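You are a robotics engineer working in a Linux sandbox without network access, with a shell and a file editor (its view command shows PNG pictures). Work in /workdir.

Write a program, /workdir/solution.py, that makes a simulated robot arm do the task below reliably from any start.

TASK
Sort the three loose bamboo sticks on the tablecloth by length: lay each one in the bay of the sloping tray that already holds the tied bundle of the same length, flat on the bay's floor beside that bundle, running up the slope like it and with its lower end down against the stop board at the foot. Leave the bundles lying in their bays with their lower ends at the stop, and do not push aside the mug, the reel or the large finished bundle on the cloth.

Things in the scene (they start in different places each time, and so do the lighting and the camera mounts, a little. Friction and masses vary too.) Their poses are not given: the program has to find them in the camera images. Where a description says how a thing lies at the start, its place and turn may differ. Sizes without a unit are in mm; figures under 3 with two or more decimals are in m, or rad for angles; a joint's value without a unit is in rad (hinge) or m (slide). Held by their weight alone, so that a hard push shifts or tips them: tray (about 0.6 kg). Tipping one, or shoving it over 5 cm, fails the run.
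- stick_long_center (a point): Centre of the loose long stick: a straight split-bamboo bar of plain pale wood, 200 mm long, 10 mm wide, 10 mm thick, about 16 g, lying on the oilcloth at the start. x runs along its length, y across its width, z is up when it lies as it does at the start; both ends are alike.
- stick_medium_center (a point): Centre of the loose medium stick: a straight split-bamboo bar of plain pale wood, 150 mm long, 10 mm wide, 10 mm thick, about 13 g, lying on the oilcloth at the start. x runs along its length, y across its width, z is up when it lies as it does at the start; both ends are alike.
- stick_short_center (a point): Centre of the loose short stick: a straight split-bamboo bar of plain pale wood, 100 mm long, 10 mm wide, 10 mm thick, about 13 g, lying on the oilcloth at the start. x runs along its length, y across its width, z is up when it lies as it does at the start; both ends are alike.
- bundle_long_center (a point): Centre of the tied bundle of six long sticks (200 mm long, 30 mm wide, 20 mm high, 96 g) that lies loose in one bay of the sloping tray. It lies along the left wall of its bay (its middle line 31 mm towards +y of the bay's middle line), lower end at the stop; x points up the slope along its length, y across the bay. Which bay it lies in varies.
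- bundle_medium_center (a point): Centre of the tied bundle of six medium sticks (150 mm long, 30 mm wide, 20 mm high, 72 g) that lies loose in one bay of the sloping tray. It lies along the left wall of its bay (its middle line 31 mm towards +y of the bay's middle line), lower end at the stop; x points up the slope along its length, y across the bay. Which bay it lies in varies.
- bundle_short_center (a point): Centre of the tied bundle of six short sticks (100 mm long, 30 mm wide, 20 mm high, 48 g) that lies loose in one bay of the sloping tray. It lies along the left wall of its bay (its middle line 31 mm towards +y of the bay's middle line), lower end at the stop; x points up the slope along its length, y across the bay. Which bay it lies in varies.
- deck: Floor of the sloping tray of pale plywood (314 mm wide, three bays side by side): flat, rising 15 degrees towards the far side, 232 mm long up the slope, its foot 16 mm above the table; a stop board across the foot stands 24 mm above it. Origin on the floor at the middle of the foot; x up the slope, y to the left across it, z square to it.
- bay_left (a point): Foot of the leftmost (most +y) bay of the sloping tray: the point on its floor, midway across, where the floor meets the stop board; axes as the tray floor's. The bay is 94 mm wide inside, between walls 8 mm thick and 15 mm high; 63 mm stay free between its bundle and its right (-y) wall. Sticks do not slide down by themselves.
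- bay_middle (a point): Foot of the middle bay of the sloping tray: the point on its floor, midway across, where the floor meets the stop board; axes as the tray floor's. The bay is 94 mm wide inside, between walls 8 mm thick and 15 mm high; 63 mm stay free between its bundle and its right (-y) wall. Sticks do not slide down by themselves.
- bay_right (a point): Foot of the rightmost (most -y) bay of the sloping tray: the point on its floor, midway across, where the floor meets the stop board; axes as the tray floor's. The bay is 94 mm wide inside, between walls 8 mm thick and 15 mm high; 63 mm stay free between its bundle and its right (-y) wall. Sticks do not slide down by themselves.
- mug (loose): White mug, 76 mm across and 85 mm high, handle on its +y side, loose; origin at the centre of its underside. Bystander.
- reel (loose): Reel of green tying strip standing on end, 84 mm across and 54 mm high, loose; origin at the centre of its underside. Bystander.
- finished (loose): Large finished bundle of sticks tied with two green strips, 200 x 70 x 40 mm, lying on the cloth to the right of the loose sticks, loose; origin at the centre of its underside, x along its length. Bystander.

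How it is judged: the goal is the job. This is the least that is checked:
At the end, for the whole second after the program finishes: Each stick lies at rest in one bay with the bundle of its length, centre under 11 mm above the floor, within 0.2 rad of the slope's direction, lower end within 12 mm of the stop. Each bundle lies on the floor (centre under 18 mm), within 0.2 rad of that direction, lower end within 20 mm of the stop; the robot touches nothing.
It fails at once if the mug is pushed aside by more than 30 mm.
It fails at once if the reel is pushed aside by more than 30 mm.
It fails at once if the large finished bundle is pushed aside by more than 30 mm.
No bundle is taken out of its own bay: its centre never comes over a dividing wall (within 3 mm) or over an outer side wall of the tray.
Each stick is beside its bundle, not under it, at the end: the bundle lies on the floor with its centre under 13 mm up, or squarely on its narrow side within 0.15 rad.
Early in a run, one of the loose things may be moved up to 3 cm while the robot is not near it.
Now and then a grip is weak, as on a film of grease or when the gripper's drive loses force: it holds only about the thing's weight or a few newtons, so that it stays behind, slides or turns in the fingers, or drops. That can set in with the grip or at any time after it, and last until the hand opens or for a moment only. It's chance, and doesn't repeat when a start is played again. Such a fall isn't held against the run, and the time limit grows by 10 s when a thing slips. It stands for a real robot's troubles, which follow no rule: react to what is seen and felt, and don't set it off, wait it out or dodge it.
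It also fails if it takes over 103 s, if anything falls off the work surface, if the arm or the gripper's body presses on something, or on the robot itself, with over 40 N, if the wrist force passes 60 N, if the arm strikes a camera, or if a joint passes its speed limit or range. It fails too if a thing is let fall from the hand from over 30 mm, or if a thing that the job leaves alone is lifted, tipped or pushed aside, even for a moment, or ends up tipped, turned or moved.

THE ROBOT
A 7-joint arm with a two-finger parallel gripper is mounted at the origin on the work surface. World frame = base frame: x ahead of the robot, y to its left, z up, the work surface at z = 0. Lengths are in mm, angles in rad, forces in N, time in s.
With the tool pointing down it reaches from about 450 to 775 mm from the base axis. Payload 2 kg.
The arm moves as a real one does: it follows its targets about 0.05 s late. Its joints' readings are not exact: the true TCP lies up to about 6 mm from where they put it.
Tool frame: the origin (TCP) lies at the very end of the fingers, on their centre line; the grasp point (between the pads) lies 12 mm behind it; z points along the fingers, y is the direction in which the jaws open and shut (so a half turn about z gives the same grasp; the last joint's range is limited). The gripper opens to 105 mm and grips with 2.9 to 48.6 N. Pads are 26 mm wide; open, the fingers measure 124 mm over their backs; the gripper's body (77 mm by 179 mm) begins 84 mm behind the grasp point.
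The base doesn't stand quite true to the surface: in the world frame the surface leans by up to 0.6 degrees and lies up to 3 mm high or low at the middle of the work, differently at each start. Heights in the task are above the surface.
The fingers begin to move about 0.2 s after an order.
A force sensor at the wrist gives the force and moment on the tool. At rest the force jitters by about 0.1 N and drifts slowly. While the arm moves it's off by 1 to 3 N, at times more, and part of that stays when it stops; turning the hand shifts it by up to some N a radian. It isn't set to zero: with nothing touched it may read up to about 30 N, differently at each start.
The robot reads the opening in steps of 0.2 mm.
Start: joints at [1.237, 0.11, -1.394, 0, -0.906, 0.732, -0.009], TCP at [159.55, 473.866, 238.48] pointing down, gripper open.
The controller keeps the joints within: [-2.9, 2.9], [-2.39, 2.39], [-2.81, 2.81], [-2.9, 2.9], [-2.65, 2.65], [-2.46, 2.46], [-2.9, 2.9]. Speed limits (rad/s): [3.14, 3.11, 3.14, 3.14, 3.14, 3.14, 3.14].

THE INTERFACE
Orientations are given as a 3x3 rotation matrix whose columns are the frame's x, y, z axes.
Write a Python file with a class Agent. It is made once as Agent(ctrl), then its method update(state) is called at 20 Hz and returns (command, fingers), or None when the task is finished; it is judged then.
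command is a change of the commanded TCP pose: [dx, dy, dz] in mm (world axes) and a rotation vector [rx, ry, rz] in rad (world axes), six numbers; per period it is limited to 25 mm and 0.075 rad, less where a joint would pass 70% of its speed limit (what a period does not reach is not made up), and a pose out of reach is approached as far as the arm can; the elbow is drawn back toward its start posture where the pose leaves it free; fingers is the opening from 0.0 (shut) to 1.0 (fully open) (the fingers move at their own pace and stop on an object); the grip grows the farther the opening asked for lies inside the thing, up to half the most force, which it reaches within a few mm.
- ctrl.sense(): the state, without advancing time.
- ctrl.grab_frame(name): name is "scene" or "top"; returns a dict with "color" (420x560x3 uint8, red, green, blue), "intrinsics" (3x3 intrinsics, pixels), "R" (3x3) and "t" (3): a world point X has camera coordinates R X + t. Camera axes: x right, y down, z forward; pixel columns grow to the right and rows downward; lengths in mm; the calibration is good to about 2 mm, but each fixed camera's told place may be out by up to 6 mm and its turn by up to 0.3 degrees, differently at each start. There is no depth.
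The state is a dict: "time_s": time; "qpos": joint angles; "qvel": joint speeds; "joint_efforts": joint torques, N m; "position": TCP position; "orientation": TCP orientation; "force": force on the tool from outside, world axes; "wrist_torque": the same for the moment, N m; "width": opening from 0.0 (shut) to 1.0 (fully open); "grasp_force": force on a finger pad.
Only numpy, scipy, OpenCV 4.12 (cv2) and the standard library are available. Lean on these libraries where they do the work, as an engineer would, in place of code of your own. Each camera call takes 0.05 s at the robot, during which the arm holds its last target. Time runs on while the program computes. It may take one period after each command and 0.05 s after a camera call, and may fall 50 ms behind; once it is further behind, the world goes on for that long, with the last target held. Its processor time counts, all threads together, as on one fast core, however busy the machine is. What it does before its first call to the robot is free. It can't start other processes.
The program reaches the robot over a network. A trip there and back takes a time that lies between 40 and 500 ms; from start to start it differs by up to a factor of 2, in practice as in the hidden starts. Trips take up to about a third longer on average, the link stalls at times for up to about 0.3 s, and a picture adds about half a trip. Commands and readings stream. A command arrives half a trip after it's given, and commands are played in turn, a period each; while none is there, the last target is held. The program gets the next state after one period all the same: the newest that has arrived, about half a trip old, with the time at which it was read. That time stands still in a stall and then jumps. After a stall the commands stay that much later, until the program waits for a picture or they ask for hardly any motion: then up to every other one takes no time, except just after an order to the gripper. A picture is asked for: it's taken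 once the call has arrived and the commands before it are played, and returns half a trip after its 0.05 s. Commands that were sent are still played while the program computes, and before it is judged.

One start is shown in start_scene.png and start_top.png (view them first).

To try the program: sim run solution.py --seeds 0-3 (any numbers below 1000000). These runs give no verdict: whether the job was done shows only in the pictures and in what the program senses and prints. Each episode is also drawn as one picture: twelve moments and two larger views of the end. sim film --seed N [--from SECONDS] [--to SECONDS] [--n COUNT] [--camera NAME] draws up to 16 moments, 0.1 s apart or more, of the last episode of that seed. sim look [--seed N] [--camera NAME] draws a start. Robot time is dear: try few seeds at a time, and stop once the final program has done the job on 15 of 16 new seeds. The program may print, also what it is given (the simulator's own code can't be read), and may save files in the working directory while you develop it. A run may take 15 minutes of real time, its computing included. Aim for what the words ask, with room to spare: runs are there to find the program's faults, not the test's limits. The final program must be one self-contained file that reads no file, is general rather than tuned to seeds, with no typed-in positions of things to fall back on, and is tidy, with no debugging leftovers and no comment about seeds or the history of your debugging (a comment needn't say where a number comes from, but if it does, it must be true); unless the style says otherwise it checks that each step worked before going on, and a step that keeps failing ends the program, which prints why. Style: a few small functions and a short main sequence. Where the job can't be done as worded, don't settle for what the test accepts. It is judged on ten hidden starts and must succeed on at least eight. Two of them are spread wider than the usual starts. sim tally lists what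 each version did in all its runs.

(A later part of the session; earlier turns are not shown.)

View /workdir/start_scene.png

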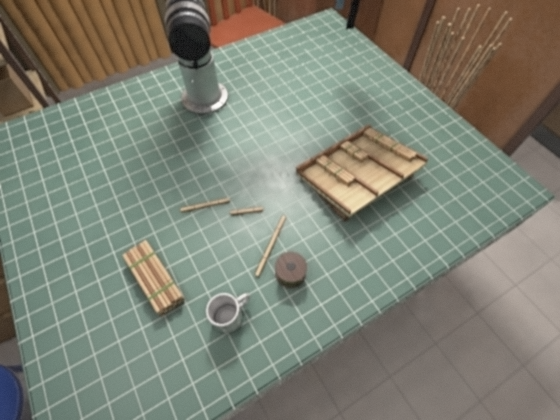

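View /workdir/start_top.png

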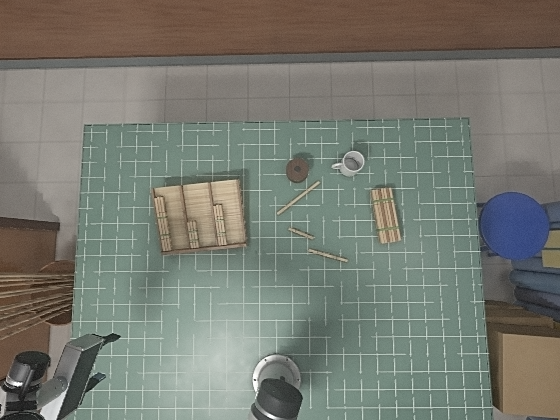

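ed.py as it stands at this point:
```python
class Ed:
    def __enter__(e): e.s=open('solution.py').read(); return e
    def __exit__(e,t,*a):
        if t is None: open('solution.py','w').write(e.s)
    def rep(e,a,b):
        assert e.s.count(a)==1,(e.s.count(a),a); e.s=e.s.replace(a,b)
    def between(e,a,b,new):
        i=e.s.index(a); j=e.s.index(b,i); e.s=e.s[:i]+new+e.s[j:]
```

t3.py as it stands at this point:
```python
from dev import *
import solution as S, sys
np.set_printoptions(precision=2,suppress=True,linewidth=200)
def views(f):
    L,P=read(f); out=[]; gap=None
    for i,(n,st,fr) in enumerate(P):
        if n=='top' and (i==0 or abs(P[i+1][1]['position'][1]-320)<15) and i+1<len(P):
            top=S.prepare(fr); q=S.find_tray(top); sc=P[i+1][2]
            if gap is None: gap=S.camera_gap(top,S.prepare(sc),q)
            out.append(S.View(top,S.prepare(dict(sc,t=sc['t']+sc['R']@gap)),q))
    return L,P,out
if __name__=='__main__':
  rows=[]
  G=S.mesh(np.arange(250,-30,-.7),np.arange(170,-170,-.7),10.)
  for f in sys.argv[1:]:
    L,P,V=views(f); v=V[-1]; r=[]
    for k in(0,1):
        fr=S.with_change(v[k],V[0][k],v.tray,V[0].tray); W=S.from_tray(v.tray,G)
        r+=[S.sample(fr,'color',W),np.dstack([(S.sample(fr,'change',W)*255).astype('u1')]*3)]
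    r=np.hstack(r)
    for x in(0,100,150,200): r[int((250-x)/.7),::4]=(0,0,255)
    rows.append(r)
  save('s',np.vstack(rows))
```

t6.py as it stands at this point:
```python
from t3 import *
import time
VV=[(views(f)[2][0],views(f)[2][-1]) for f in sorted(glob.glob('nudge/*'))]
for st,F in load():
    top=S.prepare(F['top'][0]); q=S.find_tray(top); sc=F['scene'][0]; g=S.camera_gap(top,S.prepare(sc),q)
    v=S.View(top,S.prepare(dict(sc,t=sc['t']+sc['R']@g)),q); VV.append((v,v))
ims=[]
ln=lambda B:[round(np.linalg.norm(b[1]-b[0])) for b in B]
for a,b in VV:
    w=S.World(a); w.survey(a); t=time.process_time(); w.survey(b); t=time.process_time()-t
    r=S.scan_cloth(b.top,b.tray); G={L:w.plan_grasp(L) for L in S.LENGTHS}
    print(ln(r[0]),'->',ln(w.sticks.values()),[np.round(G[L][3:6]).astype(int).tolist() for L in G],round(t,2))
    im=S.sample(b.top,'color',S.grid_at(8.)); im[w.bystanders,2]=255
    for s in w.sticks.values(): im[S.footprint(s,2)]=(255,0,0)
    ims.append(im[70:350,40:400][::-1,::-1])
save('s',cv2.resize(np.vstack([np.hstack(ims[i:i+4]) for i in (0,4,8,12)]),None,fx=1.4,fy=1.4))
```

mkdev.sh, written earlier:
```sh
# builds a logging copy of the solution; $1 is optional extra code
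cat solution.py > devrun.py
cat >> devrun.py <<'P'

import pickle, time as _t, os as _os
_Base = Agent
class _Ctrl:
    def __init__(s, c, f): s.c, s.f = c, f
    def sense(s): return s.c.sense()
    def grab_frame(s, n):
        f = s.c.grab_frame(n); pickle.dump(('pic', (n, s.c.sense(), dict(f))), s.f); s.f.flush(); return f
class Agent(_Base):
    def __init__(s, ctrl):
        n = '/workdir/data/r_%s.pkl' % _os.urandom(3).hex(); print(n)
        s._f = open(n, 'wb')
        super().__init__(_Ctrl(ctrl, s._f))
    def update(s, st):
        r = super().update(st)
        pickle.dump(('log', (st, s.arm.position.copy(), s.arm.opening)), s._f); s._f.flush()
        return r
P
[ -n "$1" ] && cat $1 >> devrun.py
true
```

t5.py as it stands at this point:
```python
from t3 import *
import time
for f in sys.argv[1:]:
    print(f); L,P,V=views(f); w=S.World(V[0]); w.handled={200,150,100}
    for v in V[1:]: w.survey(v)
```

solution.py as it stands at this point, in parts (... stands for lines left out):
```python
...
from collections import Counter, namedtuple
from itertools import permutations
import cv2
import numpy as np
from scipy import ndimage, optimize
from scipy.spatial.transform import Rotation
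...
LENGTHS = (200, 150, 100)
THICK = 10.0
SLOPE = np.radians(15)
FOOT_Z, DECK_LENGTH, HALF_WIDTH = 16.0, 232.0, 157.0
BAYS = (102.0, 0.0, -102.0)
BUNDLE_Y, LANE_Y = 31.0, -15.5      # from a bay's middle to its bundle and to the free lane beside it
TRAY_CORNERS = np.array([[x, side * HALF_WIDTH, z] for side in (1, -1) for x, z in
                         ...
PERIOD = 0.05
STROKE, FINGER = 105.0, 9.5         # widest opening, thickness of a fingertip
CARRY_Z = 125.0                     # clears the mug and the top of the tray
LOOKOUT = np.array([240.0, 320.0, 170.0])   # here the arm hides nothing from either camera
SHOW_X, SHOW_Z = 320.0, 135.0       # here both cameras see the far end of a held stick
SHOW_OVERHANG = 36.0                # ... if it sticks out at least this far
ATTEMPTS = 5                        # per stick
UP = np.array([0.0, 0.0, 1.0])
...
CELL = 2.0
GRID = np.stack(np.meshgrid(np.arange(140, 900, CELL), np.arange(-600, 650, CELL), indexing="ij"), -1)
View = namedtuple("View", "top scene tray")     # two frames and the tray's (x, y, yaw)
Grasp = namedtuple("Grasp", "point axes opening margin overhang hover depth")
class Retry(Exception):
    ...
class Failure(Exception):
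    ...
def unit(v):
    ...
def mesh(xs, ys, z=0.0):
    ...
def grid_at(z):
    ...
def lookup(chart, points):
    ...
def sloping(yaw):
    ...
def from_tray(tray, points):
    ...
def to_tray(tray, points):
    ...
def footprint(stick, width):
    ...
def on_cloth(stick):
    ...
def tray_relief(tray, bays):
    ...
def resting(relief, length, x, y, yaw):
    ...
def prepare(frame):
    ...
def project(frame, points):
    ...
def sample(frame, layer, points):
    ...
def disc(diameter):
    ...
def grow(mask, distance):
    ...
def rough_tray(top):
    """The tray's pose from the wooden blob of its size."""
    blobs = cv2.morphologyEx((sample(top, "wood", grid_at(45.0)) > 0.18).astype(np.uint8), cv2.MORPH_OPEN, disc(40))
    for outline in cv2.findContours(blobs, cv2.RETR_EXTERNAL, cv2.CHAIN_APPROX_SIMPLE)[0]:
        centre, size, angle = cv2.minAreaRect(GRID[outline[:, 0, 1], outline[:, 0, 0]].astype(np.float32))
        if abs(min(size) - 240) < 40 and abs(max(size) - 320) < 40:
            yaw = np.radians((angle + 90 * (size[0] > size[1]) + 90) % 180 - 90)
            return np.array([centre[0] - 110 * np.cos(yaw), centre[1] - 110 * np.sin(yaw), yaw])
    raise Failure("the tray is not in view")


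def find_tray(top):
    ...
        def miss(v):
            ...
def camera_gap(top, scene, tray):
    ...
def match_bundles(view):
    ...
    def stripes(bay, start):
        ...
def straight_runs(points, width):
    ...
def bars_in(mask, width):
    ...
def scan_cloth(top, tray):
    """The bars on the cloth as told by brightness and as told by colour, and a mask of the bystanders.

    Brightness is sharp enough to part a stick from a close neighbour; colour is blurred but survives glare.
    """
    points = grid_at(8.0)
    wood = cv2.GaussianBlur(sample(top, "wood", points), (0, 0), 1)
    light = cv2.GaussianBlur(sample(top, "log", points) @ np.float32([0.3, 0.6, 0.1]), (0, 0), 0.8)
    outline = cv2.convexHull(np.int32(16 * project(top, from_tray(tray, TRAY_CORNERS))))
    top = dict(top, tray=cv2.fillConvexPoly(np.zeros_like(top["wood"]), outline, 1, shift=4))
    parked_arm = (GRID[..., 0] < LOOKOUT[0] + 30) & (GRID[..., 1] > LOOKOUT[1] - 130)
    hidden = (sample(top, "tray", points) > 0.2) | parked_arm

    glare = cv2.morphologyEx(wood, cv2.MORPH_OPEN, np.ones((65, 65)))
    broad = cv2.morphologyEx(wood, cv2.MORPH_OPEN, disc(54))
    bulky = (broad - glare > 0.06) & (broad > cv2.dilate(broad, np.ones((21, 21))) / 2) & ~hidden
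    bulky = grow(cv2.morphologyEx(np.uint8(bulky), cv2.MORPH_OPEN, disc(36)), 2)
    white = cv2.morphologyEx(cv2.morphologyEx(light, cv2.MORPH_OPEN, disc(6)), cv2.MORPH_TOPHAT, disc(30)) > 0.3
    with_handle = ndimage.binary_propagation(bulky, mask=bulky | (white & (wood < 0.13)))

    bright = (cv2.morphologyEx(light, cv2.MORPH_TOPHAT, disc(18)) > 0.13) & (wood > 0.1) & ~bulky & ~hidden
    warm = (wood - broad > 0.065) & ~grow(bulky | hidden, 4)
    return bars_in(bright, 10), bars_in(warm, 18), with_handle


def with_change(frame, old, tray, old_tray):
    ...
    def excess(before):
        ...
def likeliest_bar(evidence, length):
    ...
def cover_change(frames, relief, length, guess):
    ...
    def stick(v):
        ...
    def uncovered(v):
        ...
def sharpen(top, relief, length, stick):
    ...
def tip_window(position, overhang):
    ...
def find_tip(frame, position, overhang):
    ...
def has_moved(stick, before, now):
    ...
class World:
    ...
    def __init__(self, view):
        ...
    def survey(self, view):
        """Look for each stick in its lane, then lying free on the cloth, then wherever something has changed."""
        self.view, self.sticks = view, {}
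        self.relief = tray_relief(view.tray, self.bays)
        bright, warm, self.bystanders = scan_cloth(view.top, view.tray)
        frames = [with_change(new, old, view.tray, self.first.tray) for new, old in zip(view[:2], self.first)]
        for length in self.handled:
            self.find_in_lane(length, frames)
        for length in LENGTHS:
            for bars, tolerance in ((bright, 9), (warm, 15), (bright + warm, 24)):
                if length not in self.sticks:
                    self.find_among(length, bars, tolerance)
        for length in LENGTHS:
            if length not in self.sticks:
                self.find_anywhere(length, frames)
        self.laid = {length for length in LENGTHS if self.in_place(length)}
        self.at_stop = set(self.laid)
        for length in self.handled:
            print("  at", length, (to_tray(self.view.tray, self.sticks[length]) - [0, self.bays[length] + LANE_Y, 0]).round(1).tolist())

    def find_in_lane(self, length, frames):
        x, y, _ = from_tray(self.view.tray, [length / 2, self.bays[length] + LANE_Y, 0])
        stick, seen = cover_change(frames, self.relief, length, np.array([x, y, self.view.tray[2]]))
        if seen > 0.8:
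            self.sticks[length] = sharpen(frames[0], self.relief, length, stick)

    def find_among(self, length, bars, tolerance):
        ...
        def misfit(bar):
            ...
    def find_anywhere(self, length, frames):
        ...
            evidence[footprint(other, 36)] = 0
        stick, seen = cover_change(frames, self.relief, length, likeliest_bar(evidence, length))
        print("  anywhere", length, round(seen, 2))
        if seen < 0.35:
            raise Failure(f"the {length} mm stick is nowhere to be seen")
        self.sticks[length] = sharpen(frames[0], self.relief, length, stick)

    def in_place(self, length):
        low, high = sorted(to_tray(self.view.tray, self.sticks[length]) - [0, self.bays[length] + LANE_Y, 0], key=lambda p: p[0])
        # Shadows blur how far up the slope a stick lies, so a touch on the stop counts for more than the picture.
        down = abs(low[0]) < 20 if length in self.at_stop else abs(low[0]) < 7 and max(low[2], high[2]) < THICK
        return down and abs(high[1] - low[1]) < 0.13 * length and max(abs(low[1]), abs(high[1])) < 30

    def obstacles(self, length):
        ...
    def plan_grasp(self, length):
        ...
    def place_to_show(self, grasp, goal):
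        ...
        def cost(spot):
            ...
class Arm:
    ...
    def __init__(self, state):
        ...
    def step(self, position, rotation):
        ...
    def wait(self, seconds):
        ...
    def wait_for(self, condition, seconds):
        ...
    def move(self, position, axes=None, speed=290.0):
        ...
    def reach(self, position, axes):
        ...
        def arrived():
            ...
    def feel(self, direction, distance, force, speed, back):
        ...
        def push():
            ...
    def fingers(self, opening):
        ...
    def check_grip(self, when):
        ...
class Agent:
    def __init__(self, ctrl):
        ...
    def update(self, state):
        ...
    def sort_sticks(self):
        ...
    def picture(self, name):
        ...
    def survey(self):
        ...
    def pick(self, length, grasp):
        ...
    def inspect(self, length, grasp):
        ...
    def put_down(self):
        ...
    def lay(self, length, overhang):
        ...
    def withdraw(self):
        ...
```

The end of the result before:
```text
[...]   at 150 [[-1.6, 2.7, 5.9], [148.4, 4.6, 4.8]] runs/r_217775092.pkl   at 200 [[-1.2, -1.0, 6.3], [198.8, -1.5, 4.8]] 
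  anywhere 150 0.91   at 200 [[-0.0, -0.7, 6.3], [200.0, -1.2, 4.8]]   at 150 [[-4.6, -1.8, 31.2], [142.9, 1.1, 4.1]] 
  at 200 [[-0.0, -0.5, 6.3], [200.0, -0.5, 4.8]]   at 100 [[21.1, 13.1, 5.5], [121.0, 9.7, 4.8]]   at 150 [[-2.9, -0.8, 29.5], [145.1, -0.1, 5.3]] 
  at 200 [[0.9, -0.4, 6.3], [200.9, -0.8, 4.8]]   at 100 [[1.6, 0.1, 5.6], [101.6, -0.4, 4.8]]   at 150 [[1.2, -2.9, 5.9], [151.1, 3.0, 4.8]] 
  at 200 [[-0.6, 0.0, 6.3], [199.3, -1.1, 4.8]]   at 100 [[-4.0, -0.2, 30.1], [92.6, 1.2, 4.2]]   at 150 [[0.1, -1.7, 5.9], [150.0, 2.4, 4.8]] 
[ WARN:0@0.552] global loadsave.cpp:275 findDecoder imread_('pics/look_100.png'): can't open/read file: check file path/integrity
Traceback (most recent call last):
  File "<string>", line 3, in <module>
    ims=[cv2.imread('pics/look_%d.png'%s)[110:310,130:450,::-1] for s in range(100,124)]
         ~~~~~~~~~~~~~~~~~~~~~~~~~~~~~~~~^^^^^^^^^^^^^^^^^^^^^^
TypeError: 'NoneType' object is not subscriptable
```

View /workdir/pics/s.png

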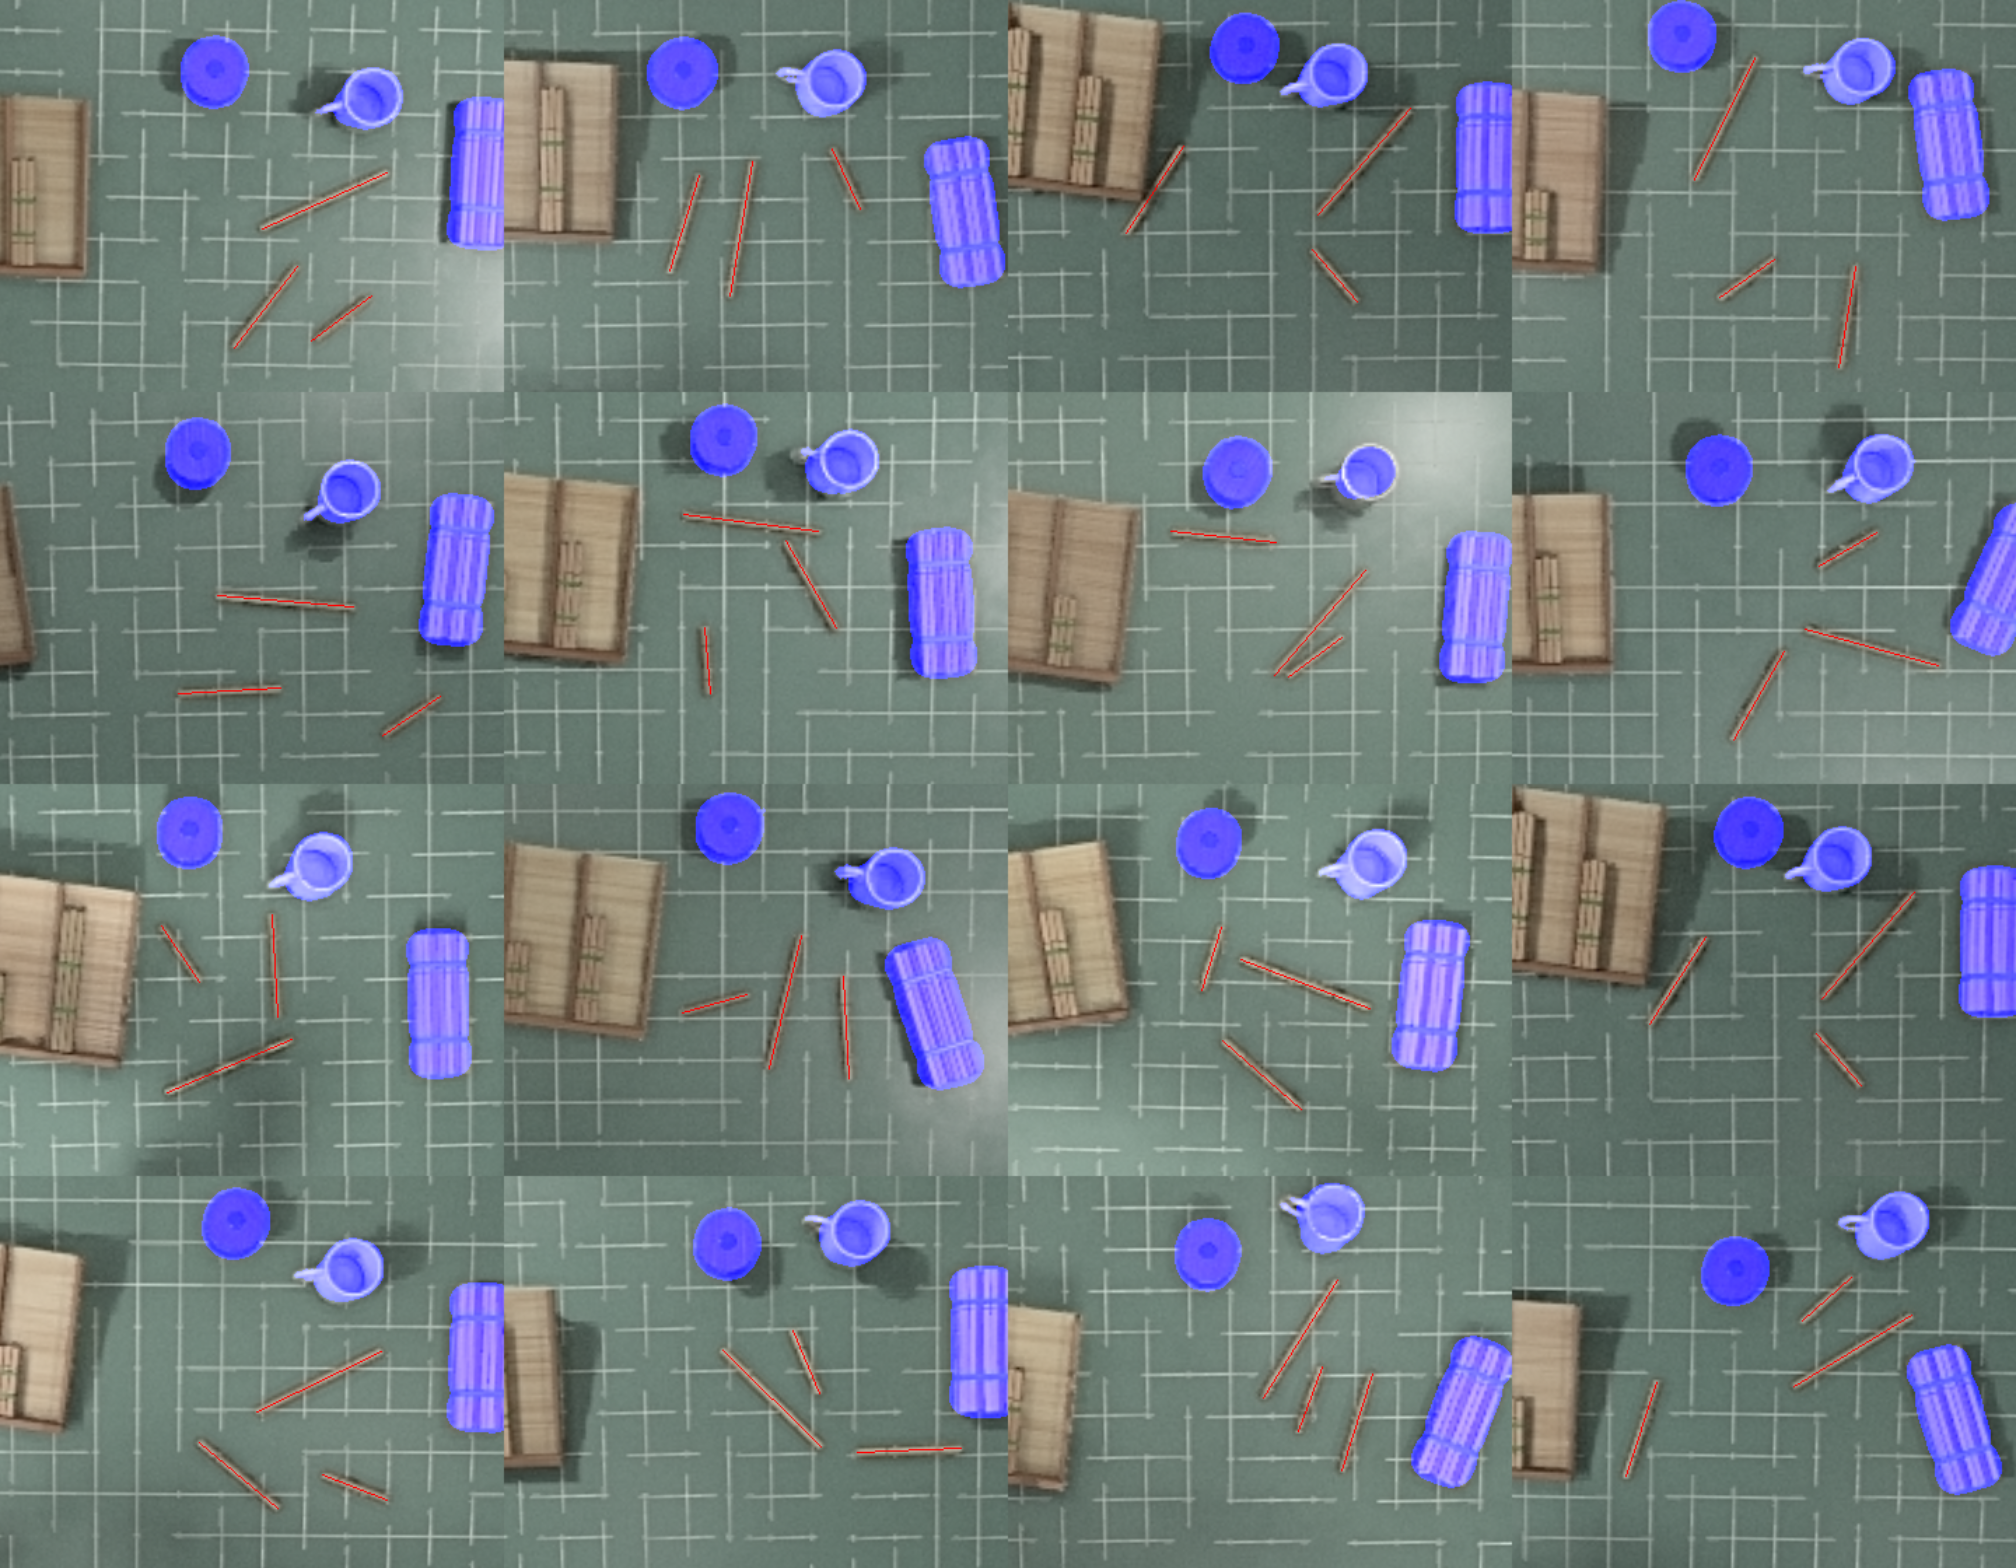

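```bash
cd /workdir; python3 - <<'E'
from ed import Ed
with Ed() as e:
    e.rep('''[length / 2, self.bays[length] + LANE_Y, 0])
        stick, seen''','''[length / 2 + 6, self.bays[length] + LANE_Y, 0])
        stick, seen''')
    e.rep('''        if seen > 0.8:
            self.sticks[length] = sharpen(frames[0], self.relief, length, stick)
''','''        if seen > 0.75:
            confirmed = length in self.at_stop and self.in_place(length, stick)
            self.sticks[length] = stick if confirmed else sharpen(frames[0], self.relief, length, stick)
''')
    e.rep('if self.in_place(length)}','if self.in_place(length, self.sticks[length])}')
    e.rep('def in_place(self, length):','def in_place(self, length, stick):')
    e.rep('sorted(to_tray(self.view.tray, self.sticks[length]) -','sorted(to_tray(self.view.tray, stick) -')
    e.rep('abs(low[0]) < 20 if','-6 < low[0] < 22 if')
E
sed -i 's/for v in V\[1:\]: w.survey(v)/for v in V[1:]: w.at_stop={200,150,100}; w.survey(v)/' t5.py
python3 t5.py runs/* | grep -v ', -[0-9][0-9]*\.[0-9]\]'| awk '{printf "%s ", $0; if(NR%3==0) print ""}'
python3 -c "
from t3 import *
import os
fs=sorted(glob.glob('pics/look*'),key=os.path.getmtime)[-24:]; print(fs)
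ims=[cv2.imread(f)[110:310,130:450,::-1] for f in fs]
G=S.grid_at(8.)[:200,305:]
V=[views(f)[2][-1].top for f in sorted(glob.glob('runs/*'))+glob.glob('nudge/*')[:1]]
A=[S.sample(v,'color',G)[::-1,::-1].copy() for v in V]
for a in A: a[-66:,:229,0]=200
save('s',np.vstack([np.hstack(ims[i:i+6]) for i in range(0,24,6)]+[np.hstack(A)]))"
```

View /workdir/pics/s.png

```text
runs/r_217364632.pkl   at 200 [[2.9, -10.9, 6.3], [202.8, -4.7, 4.8]]   at 200 [[3.7, -10.9, 6.3], [203.6, -4.4, 4.8]] 
  at 150 [[2.5, -9.9, 5.9], [152.5, -7.1, 4.8]]   at 200 [[2.6, -10.4, 6.3], [202.5, -5.0, 4.8]]   at 100 [[3.3, -8.9, 5.6], [103.3, -8.6, 4.8]] 
  at 150 [[3.5, -9.7, 5.9], [153.5, -7.4, 4.8]] runs/r_217382644.pkl   at 200 [[8.1, -7.6, 6.3], [208.1, -2.8, 4.8]] 
  at 200 [[10.1, -8.0, 6.3], [210.1, -3.0, 4.8]]   at 200 [[12.7, -6.6, 6.3], [212.7, -3.7, 4.8]] runs/r_217716843.pkl 
  at 200 [[6.6, -9.5, 6.3], [206.5, -4.2, 4.8]]   at 200 [[3.7, -10.1, 6.3], [203.6, -3.7, 4.8]]   at 150 [[9.0, -7.9, 5.9], [159.0, -7.1, 4.8]] 
  at 200 [[3.0, -10.0, 6.3], [202.9, -4.7, 4.8]]   at 100 [[8.2, -7.3, 5.5], [108.1, -4.0, 4.8]]   at 150 [[8.8, -9.3, 5.9], [158.7, -5.0, 4.8]] 
runs/r_217720297.pkl   at 200 [[5.0, -11.1, 6.3], [204.9, -4.8, 4.8]]   at 200 [[8.3, -10.8, 6.3], [208.2, -4.8, 4.8]] 
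  at 150 [[5.5, -8.5, 5.8], [155.1, 1.0, 4.8]]   at 200 [[9.0, -11.4, 6.3], [208.8, -4.1, 4.8]]   at 100 [[10.2, -11.4, 5.5], [109.9, -3.1, 4.8]] 
  at 150 [[5.8, -7.1, 5.9], [155.7, 0.1, 4.8]] runs/r_217775092.pkl   at 200 [[6.1, -7.4, 6.3], [206.1, -4.8, 4.8]] 
  at 200 [[9.8, -7.8, 6.3], [209.7, -4.0, 4.8]]   at 150 [[1.2, 5.5, 5.9], [151.1, 9.1, 4.8]]   at 200 [[10.3, -7.4, 6.3], [210.2, -3.5, 4.8]] 
  at 100 [[10.6, 6.9, 5.5], [110.3, -0.6, 4.8]]   at 150 [[13.0, -10.3, 5.9], [162.8, -4.3, 4.8]]   at 200 [[12.2, -6.6, 6.3], [212.2, -3.0, 4.8]] 
  at 100 [[14.4, -5.1, 5.5], [114.2, 0.4, 4.8]]   at 150 [[6.8, -12.3, 5.8], [156.5, -2.7, 4.8]]   at 200 [[9.5, -7.1, 6.3], [209.5, -4.1, 4.8]] 
  at 100 [[11.9, -2.2, 5.6], [111.9, -1.0, 4.8]]   at 150 [[9.3, -8.4, 5.9], [159.0, -0.5, 4.8]] ['pics/look_3.png', 'pics/look_4.png', 'pics/look_5.png', 'pics/look_6.png', 'pics/look_7.png', 'pics/look_8.png', 'pics/look_9.png', 'pics/look_10.png', 'pics/look_11.png', 'pics/look_12.png', 'pics/look_13.png', 'pics/look_14.png', 'pics/look_15.png', 'pics/look_16.png', 'pics/look_17.png', 'pics/look_18.png', 'pics/look_19.png', 'pics/look_20.png', 'pics/look_21.png', 'pics/look_22.png', 'pics/look_23.png', 'pics/look_24.png', 'pics/look_25.png', 'pics/look_26.png']
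```

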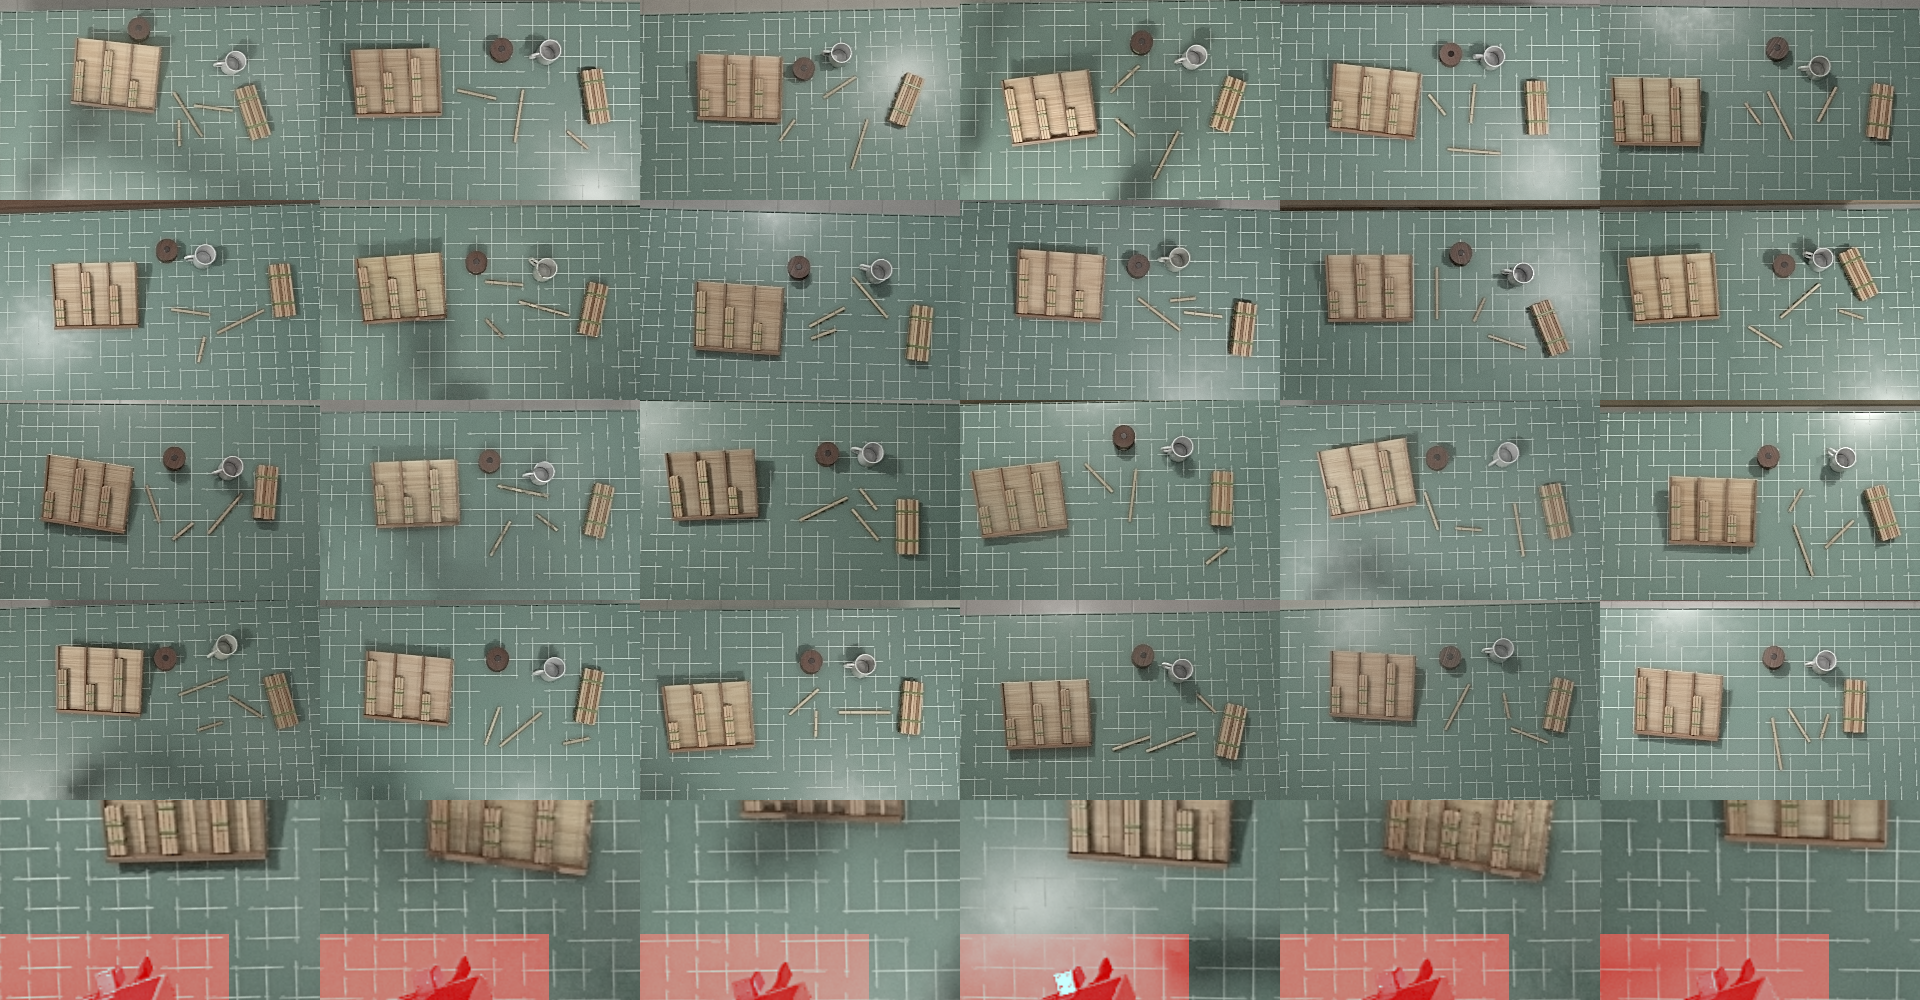

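```bash
cd /workdir; python3 - <<'E'
from ed import Ed
with Ed() as e:
    e.rep('''astype(np.uint8), cv2.MORPH_OPEN, disc(40))''','''astype(np.uint8), cv2.MORPH_OPEN, disc(110))''')
    e.rep('< LOOKOUT[0] + 30) & (GRID[..., 1] > LOOKOUT[1] - 130)','< LOOKOUT[0] + 10) & (GRID[..., 1] > LOOKOUT[1] - 70)')
E
cat > t7.py <<'E'
from t3 import *
cal=load()[0][1]['top'][0]; ims=[]
for k in range(3,27):
    top=S.prepare(dict(cal,color=cv2.imread('pics/look_%d.png'%k)[...,::-1].copy()))
    try:
        q=S.find_tray(top); w=S.World(S.View(top,top,q))
    except S.Failure as e: print(k+97,e); continue
    G={L:w.plan_grasp(L) for L in S.LENGTHS}
    print(k+97,(S.rough_tray(top)-q).round(2),''.join({200:'L',150:'M',100:'S'}[L] for L in sorted(w.bays,key=w.bays.get,reverse=True)),[round(np.linalg.norm(b[1]-b[0])) for b in w.sticks.values()],[np.round(G[L][3:6]).astype(int).tolist() for L in G])
E
python3 t7.py;  python3 t6.py | cut -d'>' -f2 | cut -c1-17 | tr '\n' ' '
```

```text
100 [1.71 0.08 0.02] MLS [197, 146, 92] [[11, 113, 0], [16, 75, 0], [16, 50, 0]]
101 [0.2  5.24 0.  ] SML [200, 149, 94] [[16, 100, 0], [16, 75, 0], [16, 50, 0]]
102 [-1.33  4.22  0.  ] SLM [191, 144, 95] [[16, 100, 0], [16, 75, 0], [12, 68, 0]]
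103 [-2.56  5.41 -0.  ] LMS [201, 149, 98] [[16, 100, 0], [16, 75, 0], [16, 50, 0]]
104 [-0.24  6.1  -0.  ] SLM [191, 147, 94] [[16, 100, 0], [16, 75, 0], [16, 50, 0]]
105 [-0.47  4.72  0.01] MSL [204, 152, 100] [[16, 100, 0], [16, 75, 0], [16, 50, 0]]
106 [-2.01  5.27 -0.  ] SLM [199, 147, 96] [[16, 100, 0], [16, 75, 0], [16, 50, 0]]
107 [-1.22  5.49 -0.  ] LMS [197, 145, 93] [[16, 100, 0], [16, 75, 0], [16, 50, 0]]
108 [-1.25  5.55  0.  ] LMS [202, 151, 101] [[16, 100, 0], [16, 75, 0], [13, 50, 0]]
109 [-1.07  3.81  0.01] LMS [199, 144, 95] [[16, 100, 0], [16, 75, 0], [15, 50, 0]]
110 [-0.9   5.39 -0.  ] SLM [196, 147, 92] [[16, 100, 0], [16, 75, 0], [16, 50, 0]]
111 [1.23 5.01 0.  ] SML [194, 144, 94] [[16, 100, 0], [16, 75, 0], [16, 50, 0]]
112 [-0.41  6.04 -0.  ] SLM [204, 149, 100] [[16, 100, 0], [16, 75, 0], [16, 50, 0]]
113 [-1.97  4.1   0.  ] MSL [195, 144, 94] [[16, 100, 0], [16, 75, 0], [16, 50, 0]]
114 [-0.93  4.65  0.01] MLS [204, 151, 102] [[16, 100, 0], [16, 75, 0], [16, 50, 0]]
115 [-2.49  4.24  0.01] SML [201, 150, 100] [[16, 100, 0], [16, 75, 0], [16, 50, 0]]
116 [-1.53  5.04 -0.  ] SML [196, 147, 93] [[16, 100, 0], [16, 75, 0], [16, 50, 0]]
117 [-2.22  3.23  0.01] LMS [198, 146, 97] [[16, 100, 0], [16, 75, 0], [16, 50, 0]]
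118 [-0.78  6.03 -0.  ] MSL [197, 148, 96] [[16, 100, 0], [16, 75, 0], [16, 50, 0]]
119 [-0.99  6.32 -0.  ] LMS [201, 147, 98] [[16, 100, 0], [16, 75, 0], [16, 50, 0]]
120 [-0.84  5.22  0.  ] SLM [194, 142, 96] [[16, 100, 0], [16, 75, 0], [16, 50, 0]]
121 [-2.32  3.96 -0.  ] SML [195, 147, 98] [[16, 100, 0], [16, 75, 0], [16, 50, 0]]
122 [-1.57  5.06 -0.  ] SML [194, 143, 94] [[16, 100, 0], [16, 75, 0], [16, 50, 0]]
123 [-1.66  6.27 -0.  ] LSM [194, 143, 96] [[16, 100, 0], [16, 75, 0], [16, 50, 0]]
 [196, 147, 105]   [195, 143, 95] [  [201, 149, 98] [  [194, 147, 95] [  [195, 146, 97] [  [194, 144, 94] [  [198, 151, 95] [  [196, 146, 95] [  [193, 146, 96] [  [197, 146, 96] [  [198, 149, 95] [  [201, 148, 98] [  [198, 146, 99] [  [197, 148, 98] [  [198, 145, 98] [  [194, 142, 94] [  [196, 146, 96] [  [200, 150, 99] [  [198, 146, 98] [  [195, 145, 97] [  [198, 147, 97] [  [200, 146, 97] [
```

```bash
cd /workdir; cat > x_drop.tpl <<'E'
PHASE="@"
_B2=Agent
class Agent(_B2):
    n=0; done=False
    def update(s,st):
        r=super().update(st)
        if r is None or (s.world and s.world.laid): return None
        p=s.arm.position; held=s.arm.opening==0 and s.world.handled
        if held and not s.done:
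            q=to_tray(s.world.view.tray,p)
            over=q[0]>25 and abs(q[1])<150
            if (PHASE=="show" and p[0]<330) or (PHASE=="high" and over) or (PHASE=="low" and over and q[2]<40): s.done=True; s.n=8; print("  DROP",st["time_s"])
        if s.n: s.n-=1; return r[0],.16
        return r
if PHASE=="turn":
    _ft=find_tip; _c=[0]
    def find_tip(*a):
        _c[0]+=1; return None if _c[0]==1 else _ft(*a)
E
sh mkdev.sh; sim run devrun.py --seeds 2,15 | grep -v drawn
for a in show:21 high:22,23 low:24 turn:25; do sed "s/@/${a%:*}/" x_drop.tpl > x.py; sh mkdev.sh x.py; echo == $a; sim run devrun.py --seeds ${a#*:}; done
```

```text
seed 2: ran (70.68 s, 2.11 s of it while the program computed)
  peaks (forces smoothed over 0.04 s; joint_speed as a share of its limit): {'wrist_N': 17.08, 'joint_speed': 0.64}
  printed:
    /workdir/data/r_1e4526.pkl
      survey 1.0 [ 5.8181e+02  1.5992e+02 -1.3000e-01] [-4.  2. -1.] [-1.3  0.9 -0. ]
      pick 200 11.3 [ 608. -310.    0.] touch 2.1 [ 41.5  15.8 100.    0.   12. ] 9.8 24.6
    The 200 mm stick: no stick in the hand after lifting
      at 200 [[161.7, -494.4, -54.7], [3.6, -384.4, -12.3]]
      survey 15.0 [ 5.8137e+02  1.5962e+02 -1.3000e-01] [-4.  2. -1.] [-1.3  0.9 -0. ]
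      pick 200 23.1 [ 612. -303.   -0.] touch 0.1 [ 41.5  15.8 100.    0.   12. ] 9.6 24.3
      tips [ 320. -100.  135.] [array([105. ,   2.4]), array([ 1.15000000e+02, -1.15606936e-02])] 100.0
      lay 32.6 floor 4.0 stop 5.1
      at 200 [[3.5, -5.3, 6.3], [203.5, -2.1, 4.8]]
      survey 35.5 [ 5.7936e+02  1.6036e+02 -1.3000e-01] [-4.  2. -1.] [-1.3 -2.4 -0. ]
    The 100 mm stick: it has moved
      at 200 [[3.4, -5.2, 6.3], [203.4, -3.4, 4.8]]
      survey 42.2 [ 5.7935e+02  1.6037e+02 -1.3000e-01] [-4.  2. -1.] [-1.3 -2.4 -0. ]
    The 100 mm stick: it has moved
      at 200 [[3.5, -5.4, 6.3], [203.5, -3.1, 4.8]]
      survey 48.9 [ 5.7938e+02  1.6049e+02 -1.3000e-01] [-4.  2. -1.] [-1.3 -2.4 -0. ]
    The 100 mm stick: it has moved
      at 200 [[3.5, -5.1, 6.3], [203.5, -2.9, 4.8]]
      survey 55.4 [ 5.7937e+02  1.6041e+02 -1.3000e-01] [-4.  2. -1.] [-1.3 -2.4 -0. ]
    The 100 mm stick: it has moved
      at 200 [[3.2, -5.3, 6.3], [203.2, -3.3, 4.8]]
      survey 61.9 [ 5.7939e+02  1.6027e+02 -1.3000e-01] [-4.  2. -1.] [-1.3 -2.4 -0. ]
    The 100 mm stick: it has moved
      at 200 [[3.5, -5.3, 6.3], [203.5, -3.6, 4.8]]
      survey 68.3 [ 5.7939e+02  1.6035e+02 -1.3000e-01] [-4.  2. -1.] [-1.3 -2.4 -0. ]
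    Giving up: the 100 mm stick is not in its place after 5 attempts
seed 15: ran (84.58 s, 2.18 s of it while the program computed)
  peaks (forces smoothed over 0.04 s; joint_speed as a share of its limit): {'wrist_N': 15.89, 'joint_speed': 0.7}
  printed:
    /workdir/data/r_67faf5.pkl
      survey 1.0 [ 4.5746e+02  1.9469e+02 -1.4000e-01] [ 11. -10.   3.] [ 4.  -3.4  0. ]
      pick 200 9.8 [ 522. -223.    0.] touch 9.3 [ 41.5  15.8 100.    0.   12. ] 0.6 7.8
    The 200 mm stick: no stick in the hand after closing
      survey 13.2 [ 4.5727e+02  1.9454e+02 -1.4000e-01] [ 11. -10.   3.] [ 4.  -3.4  0. ]
      pick 200 22.6 [ 519. -237.    0.] touch -0.2 [ 37.   11.2 100.    0.   12. ] 9.8 24.5
      tips [320. -40. 135.] [array([99.        ,  2.79651163]), array([99.        ,  9.07954545])] 100.0
      lay 30.8 floor -0.8 stop 6.0
      at 200 [[8.9, -4.2, 6.3], [208.9, -4.5, 4.8]]
      survey 33.2 [ 4.5652e+02  1.9498e+02 -1.4000e-01] [ 11. -10.   3.] [ 4.  -2.8  0. ]
      pick 150 40.5 [ 630. -110.   -0.] touch 1.4 [38.  12.2 75.   0.  12. ] 9.6 24.3
      tips [320. 120. 135.] [array([73.        ,  2.44387755]), array([71.        ,  6.61926606])] 75.0
      lay 49.2 floor 1.4 stop 6.1
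      at 200 [[8.1, -3.9, 6.3], [208.1, -4.6, 4.8]]
      at 150 [[7.2, -1.6, 5.9], [157.2, -1.5, 4.8]]
      survey 51.4 [ 4.5639e+02  1.9483e+02 -1.4000e-01] [ 11. -10.   3.] [ 4.  -2.4  0. ]
    The 100 mm stick: it has moved
      at 200 [[5.5, -4.3, 6.3], [205.5, -4.4, 4.8]]
      at 150 [[6.4, -1.2, 5.9], [156.4, -2.7, 4.8]]
      survey 57.6 [ 4.5643e+02  1.9495e+02 -1.4000e-01] [ 11. -10.   3.] [ 4.  -2.4  0. ]
    The 100 mm stick: it has moved
      at 200 [[5.5, -4.5, 6.3], [205.5, -4.5, 4.8]]
      at 150 [[6.0, -1.2, 5.9], [156.0, -2.0, 4.8]]
      survey 63.9 [ 4.5637e+02  1.9500e+02 -1.4000e-01] [ 11. -10.   3.] [ 4.  -2.4  0. ]
    The 100 mm stick: it has moved
      at 200 [[6.0, -4.5, 6.3], [206.0, -4.6, 4.8]]
      at 150 [[6.7, -1.3, 5.9], [156.7, -2.4, 4.8]]
      survey 70.1 [ 4.5640e+02  1.9494e+02 -1.4000e-01] [ 11. -10.   3.] [ 4.  -2.4  0. ]
    The 100 mm stick: it has moved
      at 200 [[5.7, -4.5, 6.3], [205.7, -4.1, 4.8]]
      at 150 [[6.3, -1.1, 5.9], [156.3, -2.4, 4.8]]
      survey 76.3 [ 4.5641e+02  1.9483e+02 -1.4000e-01] [ 11. -10.   3.] [ 4.  -2.4  0. ]
    The 100 mm stick: it has moved
      at 200 [[7.7, -4.7, 6.3], [207.7, -4.4, 4.8]]
      at 150 [[6.4, -1.3, 5.9], [156.4, -2.6, 4.8]]
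      survey 82.6 [ 4.5636e+02  1.9503e+02 -1.4000e-01] [ 11. -10.   3.] [ 4.  -2.4  0. ]
    Giving up: the 100 mm stick is not in its place after 5 attempts
2 run
== show:21
seed 21: ran (31.74 s, 0.91 s of it while the program computed)
  peaks (forces smoothed over 0.04 s; joint_speed as a share of its limit): {'wrist_N': 14.28, 'joint_speed': 0.51}
  printed:
    /workdir/data/r_afbc7b.pkl
      survey 1.0 [ 4.8943e+02  2.3509e+02 -1.3000e-01] [-3. -6. -1.] [-0.9 -2.  -0. ]
      pick 200 10.1 [599. -32.   0.] touch 5.5 [ 41.5  15.8 100.    0.   12. ] 9.8 24.6
      DROP 11.6583
    The 200 mm stick: no stick in the hand on the way
      at 200 [[-50.0, -64.3, 2.0], [-239.6, -77.4, 52.8]]
      survey 13.8 [ 4.8945e+02  2.3508e+02 -1.3000e-01] [-3. -6. -1.] [-0.9 -2.  -0. ]
    The 200 mm stick: it has moved
      at 200 [[-49.9, -64.3, 2.0], [-239.4, -77.5, 52.8]]
      survey 17.9 [ 4.8942e+02  2.3513e+02 -1.3000e-01] [-3. -6. -1.] [-0.9 -2.  -0. ]
    The 200 mm stick: it has moved
      at 200 [[-49.9, -64.1, 2.0], [-239.4, -77.4, 52.8]]
      survey 21.7 [ 4.8938e+02  2.3507e+02 -1.3000e-01] [-3. -6. -1.] [-0.9 -2.  -0. ]
    The 200 mm stick: it has moved
      at 200 [[-49.8, -64.3, 2.0], [-239.3, -77.5, 52.7]]
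      survey 25.7 [ 4.8939e+02  2.3511e+02 -1.3000e-01] [-3. -6. -1.] [-0.9 -2.  -0. ]
    The 200 mm stick: it has moved
      at 200 [[-49.9, -64.3, 2.0], [-239.3, -77.5, 52.7]]
      survey 29.6 [ 4.8940e+02  2.3516e+02 -1.3000e-01] [-3. -6. -1.] [-0.9 -2.  -0. ]
    Giving up: the 200 mm stick is not in its place after 5 attempts
seed 21 drawn, picture: /workdir/pics/film_36_21.png
1 run
== high:22,23
seed 22: ran (39.81 s, 0.81 s of it while the program computed)
  peaks (forces smoothed over 0.04 s; joint_speed as a share of its limit): {'wrist_N': 12.9, 'joint_speed': 0.65}
  printed:
    /workdir/data/r_4fb5c7.pkl
      survey 1.0 [5.2287e+02 1.9952e+02 5.0000e-02] [4. 2. 1.] [1.3 0.8 0. ]
      pick 150 10.9 [ 535. -369.    0.] touch 4.0 [41.5 15.8 75.   0.  12. ] 9.8 24.8
      tips [320. -60. 135.] [array([72.        , -0.66009852]), array([75.        ,  0.33516484])] 75.0
      DROP 14.8833
    The 150 mm stick: no stick in the hand over the tray
      at 150 [[-27.7, 2.8, 34.5], [118.9, -8.0, 4.5]]
      survey 17.4 [5.2289e+02 1.9954e+02 5.0000e-02] [4. 2. 1.] [1.3 0.7 0. ]
      pick 150 24.7 [550. 285.  41.] touch None [31.  10.2 83.7  2.3  8. ] 9.8 24.3
      tips [320. 180. 135.] [array([78.        ,  2.65263158]), array([67.        ,  8.96330275])] 83.66666666666667
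      lay 35.5 floor -6.3 stop 0.1
      at 150 [[4.7, -11.2, 5.9], [154.7, -8.3, 4.8]]
      survey 37.8 [5.2178e+02 1.9941e+02 5.0000e-02] [4. 2. 1.] [ 1.3 -2.7  0. ]
seed 23: ran (49.54 s, 0.87 s of it while the program computed)
  peaks (forces smoothed over 0.04 s; joint_speed as a share of its limit): {'wrist_N': 59.32, 'joint_speed': 0.55}
  printed:
    /workdir/data/r_d7e125.pkl
      survey 1.1 [ 4.3667e+02  2.2913e+02 -1.2000e-01] [4. 4. 1.] [1.6 1.6 0. ]
    The 200 mm stick: it has moved
      survey 8.0 [ 4.3677e+02  2.2903e+02 -1.2000e-01] [4. 4. 1.] [1.6 1.6 0. ]
      pick 200 16.7 [ 449. -337.    0.] touch 7.6 [ 41.5  15.8 100.    0.   12. ] 9.8 24.5
      tips [ 320. -160.  135.] [array([98.        , -3.02347418]), array([92.        ,  0.61734694])] 100.0
      DROP 20.375
      resync [4.28775123 3.15352094 6.35647421]
      resync [-3.73228188 -2.71106797 -5.84675916]
    The 200 mm stick: no stick in the hand at the floor
      at 200 [[-13.1, 20.0, 32.4], [184.8, 24.8, 4.1]]
      survey 30.3 [ 4.4104e+02  2.2751e+02 -1.0000e-01] [4. 4. 1.] [1.6 3.  0. ]
      pick 200 37.2 [472. 128.  46.] touch -0.8 [ 41.5  15.8 138.5   3.9  12. ] 9.6 27.0
      tips [320.   0. 135.] [array([142.        ,  -2.64497041]), array([137.        ,  -1.27848101])] 138.5
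      lay 45.3 floor -2.5 stop 5.3
      at 200 [[6.5, 5.2, 6.3], [206.3, -1.8, 4.8]]
      survey 47.5 [ 4.4160e+02  2.2793e+02 -1.0000e-01] [4. 4. 1.] [1.6 2.6 0. ]
seed 22 drawn, picture: /workdir/pics/film_38_22.png
seed 23 drawn, picture: /workdir/pics/film_38_23.png
2 run
== low:24
seed 24: ran (30.47 s, 0.53 s of it while the program computed)
  peaks (forces smoothed over 0.04 s; joint_speed as a share of its limit): {'wrist_N': 14.05, 'joint_speed': 0.71}
  printed:
    /workdir/data/r_d178e0.pkl
      survey 1.1 [450.92 283.02   0.  ] [ 11. -12.   3.] [ 3.7 -4.2  0. ]
    The 200 mm stick: it has moved
      survey 7.6 [450.86 283.07   0.  ] [ 11. -12.   3.] [ 3.7 -4.2  0. ]
      resync [-0.74417594  5.95208877  0.9760154 ]
      pick 200 18.4 [ 428. -285.    0.] touch 1.5 [ 41.5  15.8 100.    0.   12. ] 9.8 24.4
      tips [320.   0. 135.] [array([90.        ,  8.36018957]), array([93.        ,  9.93157895])] 100.0
      DROP 23.2917
      lay 26.1 floor 5.1 stop 10.5
      at 200 [[2.9, 3.0, 6.3], [202.9, 3.5, 4.8]]
      survey 28.3 [4.5003e+02 2.8310e+02 1.0000e-02] [ 11. -12.   3.] [ 3.7 -8.4  0. ]
seed 24 drawn, picture: /workdir/pics/film_39_24.png
1 run
== turn:25
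seed 25: ran (39.3 s, 0.68 s of it while the program computed)
  peaks (forces smoothed over 0.04 s; joint_speed as a share of its limit): {'wrist_N': 25.06, 'joint_speed': 0.71}
  printed:
    /workdir/data/r_27db4f.pkl
      survey 1.1 [ 5.1239e+02  9.8020e+01 -3.0000e-02] [14. -8.  4.] [ 5. -3.  0.]
      pick 200 9.8 [ 575. -202.    0.] touch 5.1 [ 41.5  15.8 100.    0.   12. ] 9.8 25.2
      tips [320. -60. 135.] [None, array([94.        ,  5.50943396])] 100.0
    The 200 mm stick: it has turned or slid in the fingers
      at 200 [[-90.6, -145.4, 12.9], [-281.7, -153.2, 64.1]]
      survey 20.3 [ 5.124e+02  9.810e+01 -3.000e-02] [14. -8.  4.] [ 5. -3.  0.]
      pick 200 26.2 [317. -60.   0.] touch -0.3 [ 41.5  15.8 100.    0.   12. ] 9.8 24.3
      tips [320.   0. 135.] [array([95.        , -0.60591133]), array([97.        ,  2.12385321])] 100.0
      lay 34.6 floor -3.0 stop 5.4
      at 200 [[1.8, -5.0, 6.3], [201.8, -6.1, 4.8]]
      survey 37.2 [ 5.1089e+02  9.8920e+01 -4.0000e-02] [14. -8.  4.] [5.  0.6 0. ]
seed 25 drawn, picture: /workdir/pics/film_40_25.png
1 run
```

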